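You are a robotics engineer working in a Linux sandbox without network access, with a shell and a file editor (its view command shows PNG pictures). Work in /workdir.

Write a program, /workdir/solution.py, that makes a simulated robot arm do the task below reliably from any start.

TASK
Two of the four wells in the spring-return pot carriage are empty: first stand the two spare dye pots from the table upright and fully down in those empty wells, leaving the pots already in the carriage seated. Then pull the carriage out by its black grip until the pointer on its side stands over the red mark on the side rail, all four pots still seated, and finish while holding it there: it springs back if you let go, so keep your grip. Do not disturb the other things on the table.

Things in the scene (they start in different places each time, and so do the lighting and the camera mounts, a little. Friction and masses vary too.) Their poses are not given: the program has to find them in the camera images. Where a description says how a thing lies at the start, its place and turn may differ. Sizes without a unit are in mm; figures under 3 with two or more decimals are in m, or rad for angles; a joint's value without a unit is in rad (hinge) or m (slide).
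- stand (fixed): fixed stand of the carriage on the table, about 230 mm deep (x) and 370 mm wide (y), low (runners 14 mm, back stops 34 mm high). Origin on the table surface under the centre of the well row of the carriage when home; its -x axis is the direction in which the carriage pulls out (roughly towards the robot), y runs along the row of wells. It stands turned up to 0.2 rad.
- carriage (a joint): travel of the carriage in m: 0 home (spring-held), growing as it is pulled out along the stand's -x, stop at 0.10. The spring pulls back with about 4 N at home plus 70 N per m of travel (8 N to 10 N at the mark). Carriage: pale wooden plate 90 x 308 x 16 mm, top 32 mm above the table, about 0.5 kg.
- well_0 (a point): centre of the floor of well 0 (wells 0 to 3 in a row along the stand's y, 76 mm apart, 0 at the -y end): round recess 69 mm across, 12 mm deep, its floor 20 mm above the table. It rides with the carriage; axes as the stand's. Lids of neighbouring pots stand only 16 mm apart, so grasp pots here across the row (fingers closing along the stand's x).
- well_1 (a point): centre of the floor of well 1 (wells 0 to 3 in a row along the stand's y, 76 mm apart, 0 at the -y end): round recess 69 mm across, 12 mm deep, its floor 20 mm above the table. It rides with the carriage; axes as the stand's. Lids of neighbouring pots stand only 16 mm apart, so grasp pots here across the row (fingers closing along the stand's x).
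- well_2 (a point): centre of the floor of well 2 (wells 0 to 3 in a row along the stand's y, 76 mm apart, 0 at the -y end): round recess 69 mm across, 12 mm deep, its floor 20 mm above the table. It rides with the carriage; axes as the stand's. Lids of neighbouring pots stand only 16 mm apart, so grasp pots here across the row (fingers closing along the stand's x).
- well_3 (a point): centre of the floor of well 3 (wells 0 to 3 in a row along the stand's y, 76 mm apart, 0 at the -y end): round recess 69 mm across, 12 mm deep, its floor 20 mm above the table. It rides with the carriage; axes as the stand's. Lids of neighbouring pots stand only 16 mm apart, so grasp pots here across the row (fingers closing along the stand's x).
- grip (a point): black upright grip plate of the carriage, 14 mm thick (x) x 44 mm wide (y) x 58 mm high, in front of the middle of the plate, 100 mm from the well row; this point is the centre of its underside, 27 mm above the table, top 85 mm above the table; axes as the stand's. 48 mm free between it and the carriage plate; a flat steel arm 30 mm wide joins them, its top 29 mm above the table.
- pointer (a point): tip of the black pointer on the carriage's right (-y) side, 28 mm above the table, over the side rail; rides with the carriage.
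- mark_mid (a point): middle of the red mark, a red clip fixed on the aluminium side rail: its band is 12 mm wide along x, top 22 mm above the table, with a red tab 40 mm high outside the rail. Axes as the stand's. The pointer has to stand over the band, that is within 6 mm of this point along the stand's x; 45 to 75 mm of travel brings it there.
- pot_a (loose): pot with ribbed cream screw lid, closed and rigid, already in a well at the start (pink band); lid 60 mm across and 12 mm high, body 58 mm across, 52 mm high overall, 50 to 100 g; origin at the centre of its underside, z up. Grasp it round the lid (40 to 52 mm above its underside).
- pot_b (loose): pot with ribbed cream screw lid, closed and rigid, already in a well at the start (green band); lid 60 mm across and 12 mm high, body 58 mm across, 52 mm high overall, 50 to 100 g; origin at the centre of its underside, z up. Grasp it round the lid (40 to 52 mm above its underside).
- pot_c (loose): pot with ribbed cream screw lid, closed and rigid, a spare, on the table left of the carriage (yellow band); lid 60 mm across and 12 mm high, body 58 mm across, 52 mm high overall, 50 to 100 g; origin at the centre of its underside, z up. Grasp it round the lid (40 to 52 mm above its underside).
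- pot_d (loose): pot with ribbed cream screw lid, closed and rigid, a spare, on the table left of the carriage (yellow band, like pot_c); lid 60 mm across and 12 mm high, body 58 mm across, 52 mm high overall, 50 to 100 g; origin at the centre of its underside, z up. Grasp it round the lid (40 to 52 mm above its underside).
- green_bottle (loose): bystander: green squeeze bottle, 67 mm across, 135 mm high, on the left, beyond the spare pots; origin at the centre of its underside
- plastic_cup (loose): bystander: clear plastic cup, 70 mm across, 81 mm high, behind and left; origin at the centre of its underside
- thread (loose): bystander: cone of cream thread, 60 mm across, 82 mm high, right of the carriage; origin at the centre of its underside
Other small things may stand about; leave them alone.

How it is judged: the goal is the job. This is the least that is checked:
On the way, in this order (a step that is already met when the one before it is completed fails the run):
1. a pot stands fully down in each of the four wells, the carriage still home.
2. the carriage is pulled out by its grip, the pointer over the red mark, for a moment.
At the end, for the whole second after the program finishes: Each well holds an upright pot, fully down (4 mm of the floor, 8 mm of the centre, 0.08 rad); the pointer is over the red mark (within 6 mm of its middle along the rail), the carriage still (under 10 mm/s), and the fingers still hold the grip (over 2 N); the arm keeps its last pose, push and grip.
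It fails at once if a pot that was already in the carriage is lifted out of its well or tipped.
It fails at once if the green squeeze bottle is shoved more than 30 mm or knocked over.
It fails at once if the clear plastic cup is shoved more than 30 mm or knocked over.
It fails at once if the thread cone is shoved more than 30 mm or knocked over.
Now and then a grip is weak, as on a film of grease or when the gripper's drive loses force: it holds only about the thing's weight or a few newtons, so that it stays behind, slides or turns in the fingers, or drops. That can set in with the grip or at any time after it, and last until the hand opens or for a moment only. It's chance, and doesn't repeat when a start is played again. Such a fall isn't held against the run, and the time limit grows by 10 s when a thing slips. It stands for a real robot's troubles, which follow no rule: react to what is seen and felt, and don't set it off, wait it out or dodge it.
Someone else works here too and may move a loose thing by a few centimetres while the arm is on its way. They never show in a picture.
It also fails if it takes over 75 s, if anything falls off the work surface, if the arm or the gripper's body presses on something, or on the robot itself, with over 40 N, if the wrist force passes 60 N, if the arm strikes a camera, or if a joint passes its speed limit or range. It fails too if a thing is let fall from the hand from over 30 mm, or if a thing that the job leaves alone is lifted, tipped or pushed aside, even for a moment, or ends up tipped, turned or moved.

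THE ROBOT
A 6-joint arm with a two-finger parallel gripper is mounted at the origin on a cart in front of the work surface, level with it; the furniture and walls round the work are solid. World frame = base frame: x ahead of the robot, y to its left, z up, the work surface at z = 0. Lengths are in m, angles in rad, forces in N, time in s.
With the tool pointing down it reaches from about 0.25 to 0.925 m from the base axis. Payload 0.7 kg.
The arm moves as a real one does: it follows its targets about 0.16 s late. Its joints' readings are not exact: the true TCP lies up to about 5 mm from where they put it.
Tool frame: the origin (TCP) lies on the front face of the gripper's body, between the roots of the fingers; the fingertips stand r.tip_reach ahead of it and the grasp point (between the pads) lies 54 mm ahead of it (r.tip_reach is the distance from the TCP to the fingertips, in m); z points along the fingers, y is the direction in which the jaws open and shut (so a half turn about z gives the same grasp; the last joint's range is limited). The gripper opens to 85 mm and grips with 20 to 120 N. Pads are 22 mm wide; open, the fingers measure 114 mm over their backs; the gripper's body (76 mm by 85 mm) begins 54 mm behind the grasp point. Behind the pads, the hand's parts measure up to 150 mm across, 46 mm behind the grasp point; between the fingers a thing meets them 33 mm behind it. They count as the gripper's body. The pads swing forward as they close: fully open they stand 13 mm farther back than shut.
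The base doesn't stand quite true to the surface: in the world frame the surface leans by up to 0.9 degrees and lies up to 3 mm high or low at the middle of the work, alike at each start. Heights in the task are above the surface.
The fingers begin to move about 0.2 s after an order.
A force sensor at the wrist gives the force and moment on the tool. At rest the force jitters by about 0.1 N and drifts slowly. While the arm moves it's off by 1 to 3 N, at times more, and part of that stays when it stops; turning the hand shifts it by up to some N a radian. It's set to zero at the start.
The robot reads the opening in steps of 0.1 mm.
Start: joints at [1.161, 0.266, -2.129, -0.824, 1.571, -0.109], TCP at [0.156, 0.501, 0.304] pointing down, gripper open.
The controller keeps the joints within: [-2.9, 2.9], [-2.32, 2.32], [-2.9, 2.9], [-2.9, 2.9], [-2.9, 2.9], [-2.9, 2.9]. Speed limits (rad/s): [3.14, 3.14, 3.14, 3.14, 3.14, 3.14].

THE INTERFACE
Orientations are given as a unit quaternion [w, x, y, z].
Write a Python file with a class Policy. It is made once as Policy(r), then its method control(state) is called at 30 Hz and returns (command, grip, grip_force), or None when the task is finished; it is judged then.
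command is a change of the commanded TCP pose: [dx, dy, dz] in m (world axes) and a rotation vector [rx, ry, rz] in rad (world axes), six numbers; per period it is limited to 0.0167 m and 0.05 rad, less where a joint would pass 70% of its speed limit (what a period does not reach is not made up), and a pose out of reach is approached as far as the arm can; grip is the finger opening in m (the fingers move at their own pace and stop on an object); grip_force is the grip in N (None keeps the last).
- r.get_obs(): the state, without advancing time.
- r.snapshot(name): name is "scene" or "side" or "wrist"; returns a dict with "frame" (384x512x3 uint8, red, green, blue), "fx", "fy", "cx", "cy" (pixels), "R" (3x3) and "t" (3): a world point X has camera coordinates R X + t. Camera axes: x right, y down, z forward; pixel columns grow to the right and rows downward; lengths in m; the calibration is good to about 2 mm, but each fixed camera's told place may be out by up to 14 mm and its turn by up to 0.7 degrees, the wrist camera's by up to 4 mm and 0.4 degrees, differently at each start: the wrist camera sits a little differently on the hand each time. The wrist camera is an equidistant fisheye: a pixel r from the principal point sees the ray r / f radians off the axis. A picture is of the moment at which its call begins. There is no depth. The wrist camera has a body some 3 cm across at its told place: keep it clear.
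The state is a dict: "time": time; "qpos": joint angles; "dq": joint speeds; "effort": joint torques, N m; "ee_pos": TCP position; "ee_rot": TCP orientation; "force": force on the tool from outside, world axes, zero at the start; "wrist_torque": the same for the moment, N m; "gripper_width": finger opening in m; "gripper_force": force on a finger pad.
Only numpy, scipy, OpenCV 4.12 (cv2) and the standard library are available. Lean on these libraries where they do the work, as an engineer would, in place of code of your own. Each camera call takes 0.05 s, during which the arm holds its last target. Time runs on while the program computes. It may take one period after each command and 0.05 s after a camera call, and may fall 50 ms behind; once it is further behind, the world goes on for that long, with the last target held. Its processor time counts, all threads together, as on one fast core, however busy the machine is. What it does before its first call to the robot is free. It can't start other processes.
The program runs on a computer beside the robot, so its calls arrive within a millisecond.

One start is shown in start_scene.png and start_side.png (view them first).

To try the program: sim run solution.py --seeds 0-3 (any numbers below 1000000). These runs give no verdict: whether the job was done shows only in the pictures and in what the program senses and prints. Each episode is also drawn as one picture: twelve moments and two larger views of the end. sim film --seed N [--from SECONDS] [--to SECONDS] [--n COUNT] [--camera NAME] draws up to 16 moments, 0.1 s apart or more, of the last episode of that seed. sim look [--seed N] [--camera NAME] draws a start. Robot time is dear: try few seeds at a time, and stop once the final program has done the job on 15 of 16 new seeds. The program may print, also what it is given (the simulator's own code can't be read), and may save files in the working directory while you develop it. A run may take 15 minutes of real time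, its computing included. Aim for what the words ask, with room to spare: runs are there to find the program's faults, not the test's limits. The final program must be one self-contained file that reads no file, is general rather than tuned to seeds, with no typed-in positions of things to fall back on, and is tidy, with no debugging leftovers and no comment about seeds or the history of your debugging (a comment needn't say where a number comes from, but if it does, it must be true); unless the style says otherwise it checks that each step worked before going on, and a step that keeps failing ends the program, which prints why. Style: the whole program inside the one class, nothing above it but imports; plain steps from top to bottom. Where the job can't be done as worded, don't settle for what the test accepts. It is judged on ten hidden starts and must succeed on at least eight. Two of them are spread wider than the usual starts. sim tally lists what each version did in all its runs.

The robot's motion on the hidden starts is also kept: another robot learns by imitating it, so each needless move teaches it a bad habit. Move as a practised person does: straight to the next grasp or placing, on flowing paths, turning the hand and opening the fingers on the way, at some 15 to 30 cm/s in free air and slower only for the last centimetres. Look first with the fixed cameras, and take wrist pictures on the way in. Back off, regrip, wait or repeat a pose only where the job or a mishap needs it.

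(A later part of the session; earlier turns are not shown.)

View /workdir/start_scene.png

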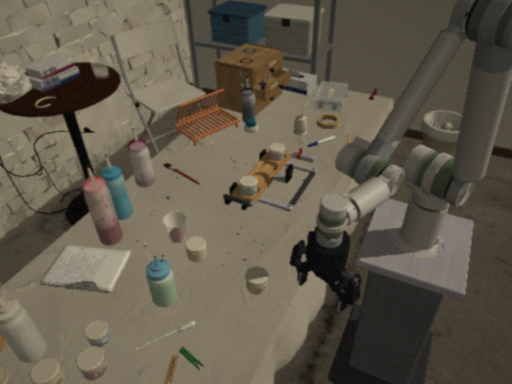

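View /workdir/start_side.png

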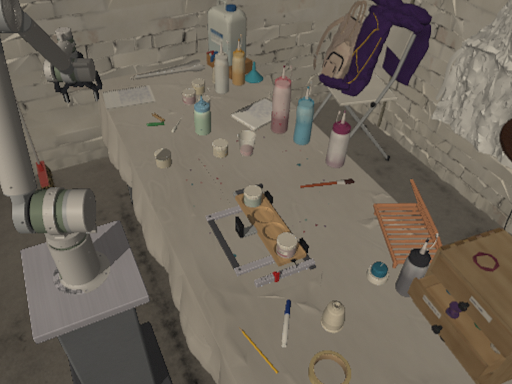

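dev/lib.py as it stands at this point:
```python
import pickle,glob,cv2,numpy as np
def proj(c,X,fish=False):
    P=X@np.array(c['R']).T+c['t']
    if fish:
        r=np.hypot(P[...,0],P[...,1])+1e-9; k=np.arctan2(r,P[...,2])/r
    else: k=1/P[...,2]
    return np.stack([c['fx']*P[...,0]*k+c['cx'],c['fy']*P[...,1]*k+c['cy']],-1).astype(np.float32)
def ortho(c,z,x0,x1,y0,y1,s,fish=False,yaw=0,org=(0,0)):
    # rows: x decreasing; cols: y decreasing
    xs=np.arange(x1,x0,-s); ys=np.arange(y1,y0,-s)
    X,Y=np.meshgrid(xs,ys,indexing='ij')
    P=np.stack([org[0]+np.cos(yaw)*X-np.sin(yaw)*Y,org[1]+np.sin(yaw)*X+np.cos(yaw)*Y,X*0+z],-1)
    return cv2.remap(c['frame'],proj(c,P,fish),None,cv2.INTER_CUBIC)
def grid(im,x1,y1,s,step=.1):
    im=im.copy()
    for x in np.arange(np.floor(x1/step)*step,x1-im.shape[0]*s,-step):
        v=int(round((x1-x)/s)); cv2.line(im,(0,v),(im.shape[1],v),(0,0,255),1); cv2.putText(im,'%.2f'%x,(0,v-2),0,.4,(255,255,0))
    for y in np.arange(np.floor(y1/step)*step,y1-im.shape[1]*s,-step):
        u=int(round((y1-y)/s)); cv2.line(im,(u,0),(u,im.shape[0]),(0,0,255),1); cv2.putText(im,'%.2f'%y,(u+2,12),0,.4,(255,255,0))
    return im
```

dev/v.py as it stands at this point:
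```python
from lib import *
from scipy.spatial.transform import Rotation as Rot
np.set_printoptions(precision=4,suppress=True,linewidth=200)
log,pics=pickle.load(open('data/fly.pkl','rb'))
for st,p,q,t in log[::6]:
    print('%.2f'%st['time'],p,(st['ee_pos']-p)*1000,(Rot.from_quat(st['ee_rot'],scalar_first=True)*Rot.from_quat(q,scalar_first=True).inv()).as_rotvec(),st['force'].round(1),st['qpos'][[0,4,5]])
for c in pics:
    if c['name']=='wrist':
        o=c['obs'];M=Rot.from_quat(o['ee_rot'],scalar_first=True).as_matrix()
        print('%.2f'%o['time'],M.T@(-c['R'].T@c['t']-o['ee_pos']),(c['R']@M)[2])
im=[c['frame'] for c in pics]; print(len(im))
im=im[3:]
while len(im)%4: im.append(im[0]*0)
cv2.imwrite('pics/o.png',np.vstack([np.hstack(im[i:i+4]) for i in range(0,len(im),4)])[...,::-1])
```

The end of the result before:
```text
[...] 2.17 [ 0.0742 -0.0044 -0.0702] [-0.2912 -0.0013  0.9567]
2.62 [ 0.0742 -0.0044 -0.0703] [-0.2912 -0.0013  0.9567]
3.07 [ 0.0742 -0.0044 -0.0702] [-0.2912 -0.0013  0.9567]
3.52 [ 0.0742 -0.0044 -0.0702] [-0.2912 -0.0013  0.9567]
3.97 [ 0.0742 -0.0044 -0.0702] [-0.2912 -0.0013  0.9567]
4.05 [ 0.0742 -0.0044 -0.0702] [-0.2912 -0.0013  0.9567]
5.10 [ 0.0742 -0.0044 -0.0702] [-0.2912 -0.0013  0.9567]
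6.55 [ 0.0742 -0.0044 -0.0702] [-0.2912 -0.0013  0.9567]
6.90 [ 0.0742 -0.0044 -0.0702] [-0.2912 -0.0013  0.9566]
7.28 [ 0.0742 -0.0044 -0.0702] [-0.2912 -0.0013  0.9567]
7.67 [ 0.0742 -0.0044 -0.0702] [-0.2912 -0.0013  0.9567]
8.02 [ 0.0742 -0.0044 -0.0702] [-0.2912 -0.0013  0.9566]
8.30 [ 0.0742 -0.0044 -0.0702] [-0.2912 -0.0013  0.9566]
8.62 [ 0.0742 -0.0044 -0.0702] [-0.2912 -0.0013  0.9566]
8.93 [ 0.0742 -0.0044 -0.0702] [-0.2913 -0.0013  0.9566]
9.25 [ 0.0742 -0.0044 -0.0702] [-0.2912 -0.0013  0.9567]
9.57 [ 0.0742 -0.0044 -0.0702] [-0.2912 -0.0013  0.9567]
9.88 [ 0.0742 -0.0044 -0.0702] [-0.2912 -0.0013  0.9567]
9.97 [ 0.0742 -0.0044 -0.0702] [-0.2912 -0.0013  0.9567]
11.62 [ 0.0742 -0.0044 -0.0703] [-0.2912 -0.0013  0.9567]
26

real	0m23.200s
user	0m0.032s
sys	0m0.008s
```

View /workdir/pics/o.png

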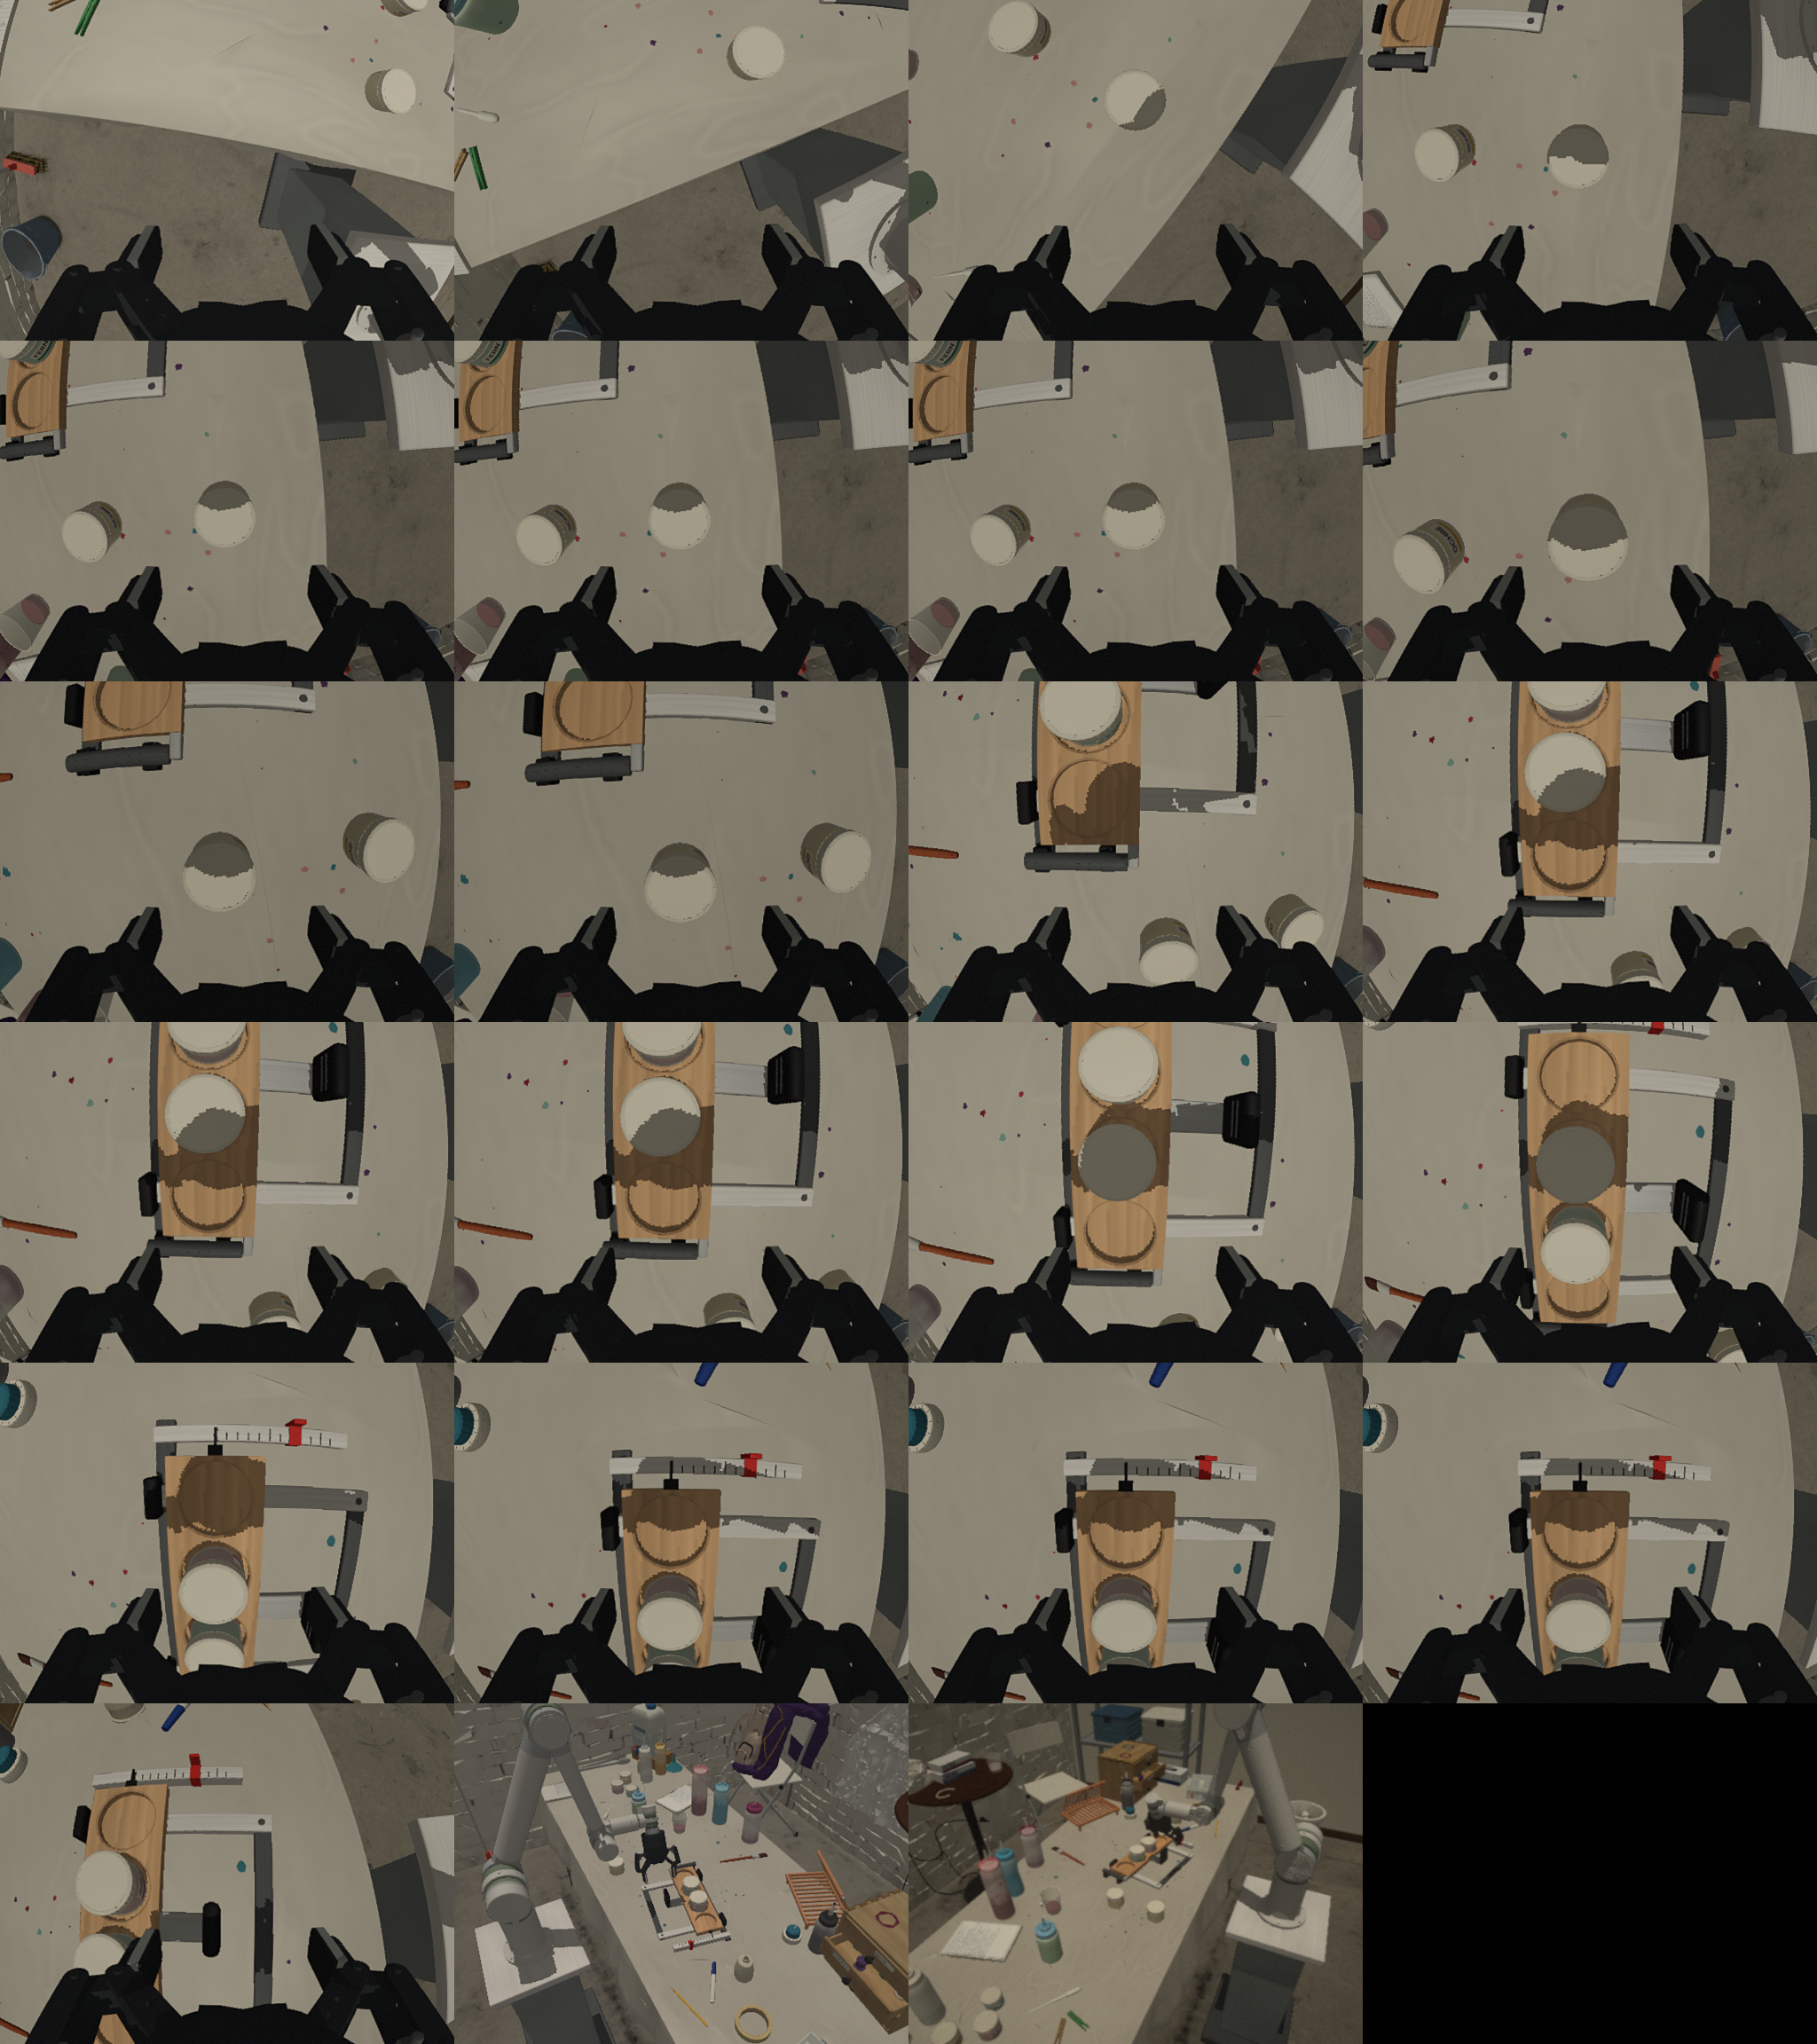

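```bash
cd /workdir; cat > dev/v.py <<'E'
from lib import *
log,pics=pickle.load(open('data/fly.pkl','rb'))
W=[c for c in pics if c['name']=='wrist']
a=[ortho(W[i],.052,-.05,.05,-.05,.05,.00025,True,org=o) for i,o in ((4,(.367,.195)),(7,(.367,.195)),(10,(.367,.195)),(11,(.523,.19)))]
b=[grid(ortho(W[i],.032,-.17,.09,-.22,.22,.00055,True,yaw=-.18,org=(.54,-.08)),.09,.22,.00055,.05) for i in (15,18,19,23)]
b=[x[:,:800] for x in b]
cv2.imwrite('pics/o.png',np.vstack([np.hstack([x[:400,:400] for x in a]),np.hstack(b[:2]),np.hstack(b[2:])])[...,::-1])
E
python3 dev/v.py
```

View /workdir/pics/o.png

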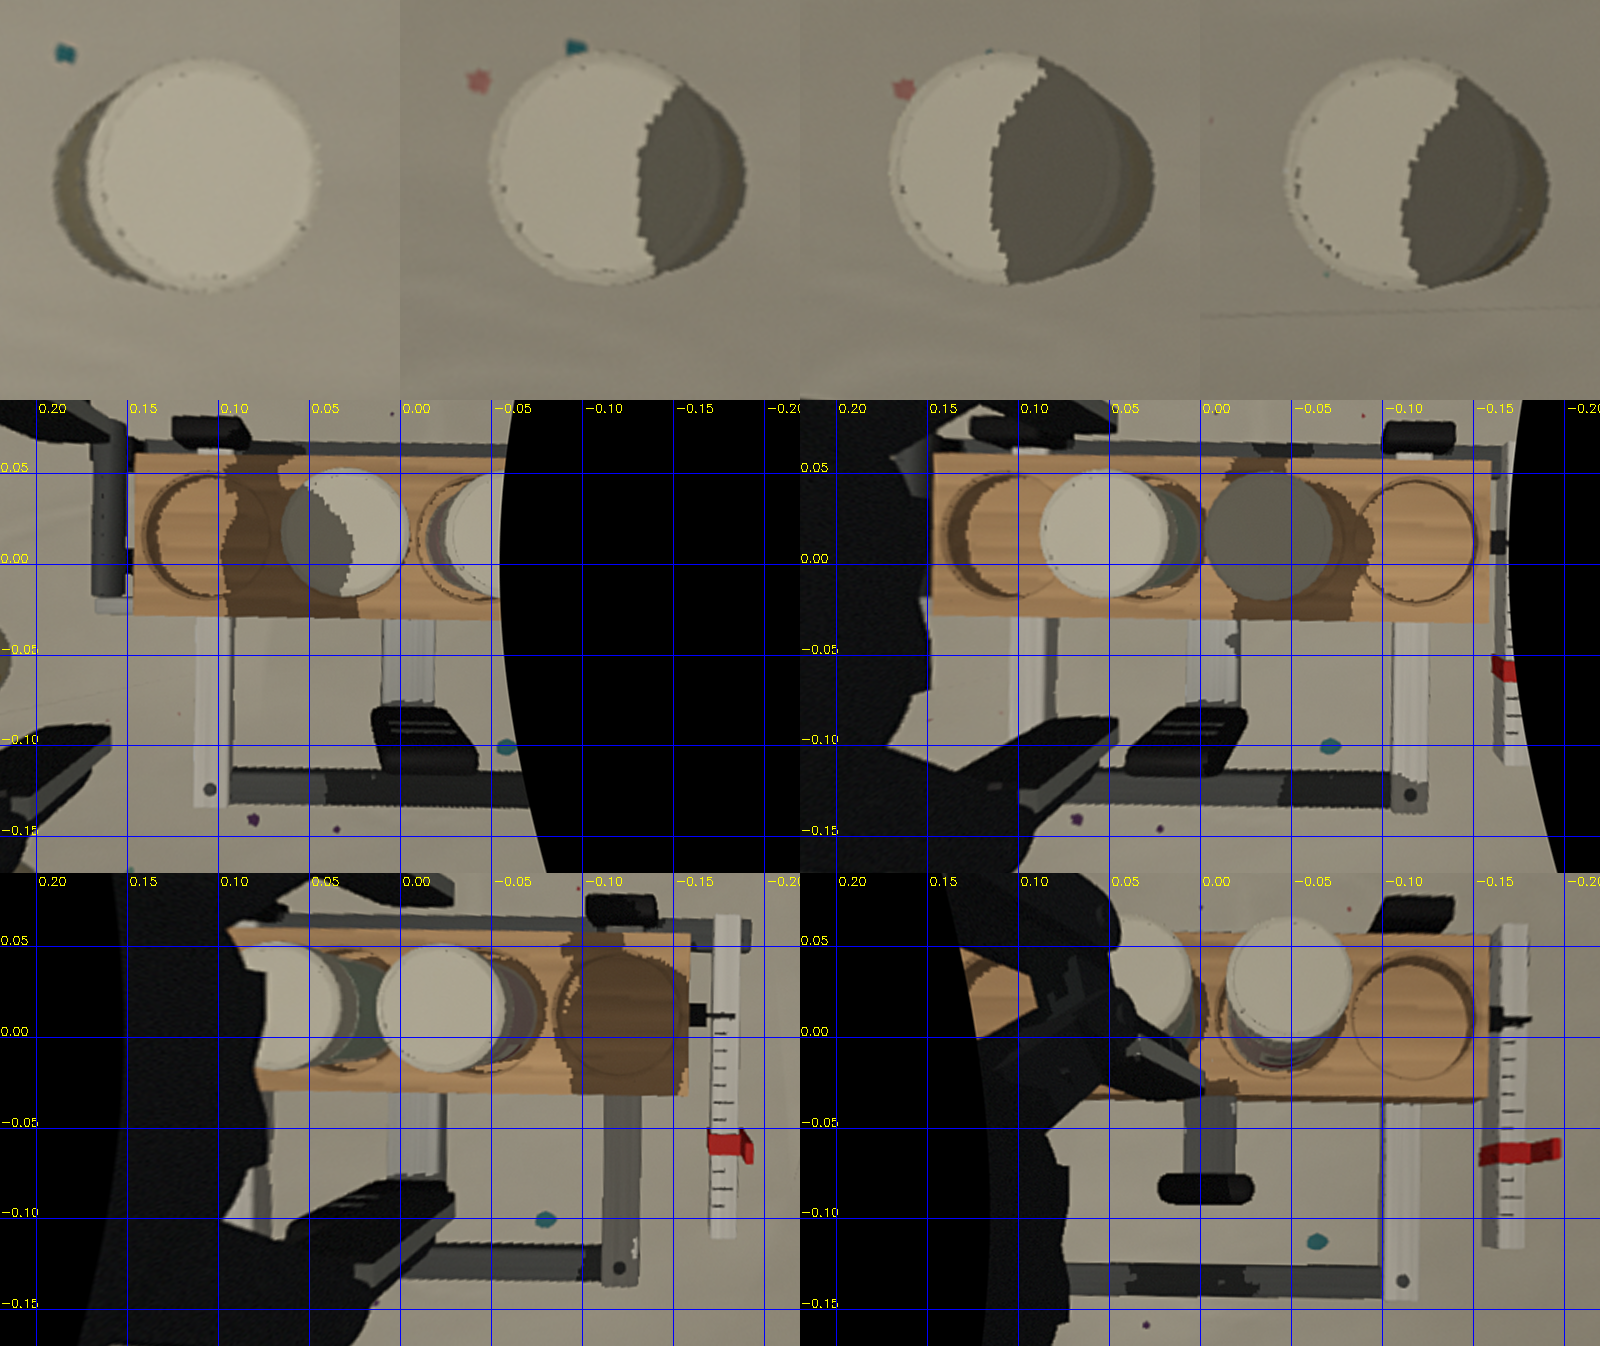

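```bash
cd /workdir; mkdir -p data/look; for i in $(seq 1 40); do for c in side scene; do f=$(sim look --seed $i --camera $c | sed 's/picture: //'); mv $f data/look/${c}_$i.png; done; done; cat > dev/reg.py <<'E'
from lib import *
ref=pickle.load(open(sorted(glob.glob('data/start*'))[0],'rb'))
sift=cv2.SIFT_create(contrastThreshold=.015)
def feat(im,mask=None):
    g=cv2.resize(cv2.cvtColor(im,cv2.COLOR_RGB2GRAY),None,fx=2,fy=2,interpolation=cv2.INTER_CUBIC)
    k,d=sift.detectAndCompute(cv2.normalize(g,None,0,255,cv2.NORM_MINMAX),None); return np.array([p.pt for p in k])/2-.25,d
out={}
for n in ('side','scene'):
    c=ref[n]; p0,d0=feat(c['frame'])
    K=np.array([[c['fx'],0,c['cx']],[0,c['fy'],c['cy']],[0,0,1]])
    C=-c['R'].T@c['t']; ray=np.c_[p0,np.ones(len(p0))]@np.linalg.inv(K).T@c['R']
    X=C+ray*((.003-C[2])/ray[:,2])[:,None]
    ok=(X[:,0]>.25)&(X[:,0]<1)&(abs(X[:,1])<1); X=X[ok]; d0=d0[ok]
    for i in range(1,41):
        im=cv2.imread(f'data/look/{n}_{i}.png')[...,::-1].copy(); p,d=feat(im)
        m=[a for a,b in cv2.BFMatcher().knnMatch(d0,d,k=2) if a.distance<.8*b.distance]
        A=X[[a.queryIdx for a in m]];B=p[[a.trainIdx for a in m]]
        ok,rv,tv,inl=cv2.solvePnPRansac(A,B,K,None,reprojectionError=2.5,iterationsCount=2000)
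        R=cv2.Rodrigues(rv)[0]
        out.setdefault(i,{})[n]=dict(c,frame=im,R=R,t=tv.ravel())
        print(n,i,len(inl),(-R.T@tv.ravel()).round(3),end=' | ')
out[0]=ref
pickle.dump(out,open('data/looks.pkl','wb'))
im=[grid(ortho(out[i]['side'],.052,.2,.85,-.5,.8,.003),.85,.8,.003,.2) for i in range(1,41)]
cv2.imwrite('pics/o.png',np.vstack([np.hstack(im[i:i+4]) for i in range(0,40,4)])[...,::-1])
E
python3 dev/reg.py
```

View /workdir/pics/o.png

```text
side 1 167 [ 0.081 -0.882  1.034] | side 2 223 [ 0.077 -0.89   1.031] | side 3 243 [ 0.06  -0.897  1.024] | side 4 182 [ 0.068 -0.88   1.029] | side 5 199 [ 0.091 -0.891  1.021] | side 6 197 [ 0.065 -0.899  1.035] | side 7 189 [ 0.067 -0.914  1.003] | side 8 207 [ 0.087 -0.876  1.023] | side 9 172 [ 0.081 -0.909  1.029] | side 10 176 [ 0.079 -0.874  1.003] | side 11 184 [ 0.064 -0.892  1.007] | side 12 182 [ 0.085 -0.903  1.039] | side 13 242 [ 0.088 -0.906  1.018] | side 14 144 [ 0.095 -0.873  1.017] | side 15 172 [ 0.09  -0.906  1.046] | side 16 187 [ 0.092 -0.893  1.037] | side 17 186 [ 0.066 -0.906  1.034] | side 18 251 [ 0.064 -0.893  1.041] | side 19 196 [ 0.066 -0.875  1.007] | side 20 10 [ 0.013 -0.895  0.997] | side 21 159 [ 0.082 -0.878  0.998] | side 22 223 [ 0.067 -0.907  1.019] | side 23 232 [ 0.075 -0.888  1.018] | side 24 156 [ 0.09  -0.886  1.049] | side 25 219 [ 0.063 -0.905  1.047] | side 26 199 [ 0.074 -0.91   1.031] | side 27 144 [ 0.089 -0.904  1.015] | side 28 193 [ 0.068 -0.879  1.018] | side 29 189 [ 0.087 -0.881  1.013] | side 30 103 [ 0.061 -0.914  1.019] | side 31 168 [ 0.06  -0.895  0.997] | side 32 185 [ 0.092 -0.893  1.036] | side 33 86 [ 0.089 -0.907  1.045] | side 34 142 [ 0.089 -0.874  1.039] | side 35 240 [ 0.079 -0.891  1.031] | side 36 200 [ 0.087 -0.9    1.008] | side 37 211 [ 0.082 -0.894  1.005] | side 38 227 [ 0.059 -0.906  1.004] | side 39 205 [ 0.071 -0.887  1.037] | side 40 273 [ 0.064 -0.899  1.032] | scene 1 190 [0.041 1.032 0.919] | scene 2 115 [0.031 1.006 0.932] |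 scene 3 199 [0.046 1.02  0.931] | scene 4 156 [0.042 1.034 0.938] | scene 5 149 [0.031 1.04  0.897] | scene 6 179 [0.051 1.041 0.925] | scene 7 129 [0.02  1.018 0.908] | scene 8 191 [0.012 1.029 0.937] | scene 9 155 [0.029 1.045 0.878] | scene 10 173 [0.016 1.029 0.905] | scene 11 65 [0.019 1.035 0.937] | scene 12 135 [0.049 1.025 0.928] | scene 13 190 [0.041 1.029 0.901] | scene 14 148 [0.037 1.024 0.91 ] | scene 15 159 [0.014 1.029 0.909] | scene 16 152 [0.026 1.004 0.929] | scene 17 221 [0.04  1.016 0.916] | scene 18 194 [0.041 1.026 0.936] | scene 19 172 [0.035 1.004 0.927] | scene 20 115 [0.019 1.021 0.903] | scene 21 139 [0.035 1.024 0.951] | scene 22 180 [0.007 1.035 0.928] | scene 23 68 [0.033 1.004 0.922] | scene 24 189 [0.032 1.026 0.907] | scene 25 165 [0.028 1.012 0.914] | scene 26 165 [0.016 1.038 0.921] | scene 27 170 [0.044 1.042 0.915] | scene 28 171 [0.034 1.028 0.955] | scene 29 183 [0.042 1.026 0.945] | scene 30 157 [0.031 1.021 0.962] | scene 31 142 [0.015 1.006 0.932] | scene 32 153 [0.044 1.011 0.916] | scene 33 167 [0.01  1.026 0.926] | scene 34 163 [0.044 1.006 0.923] | scene 35 183 [0.019 1.033 0.913] | scene 36 184 [0.027 1.008 0.905] | scene 37 147 [0.022 1.001 0.947] | scene 38 160 [0.038 1.044 0.928] | scene 39 162 [0.035 1.01  0.931] | scene 40 228 [0.05  1.015 0.908] |
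```

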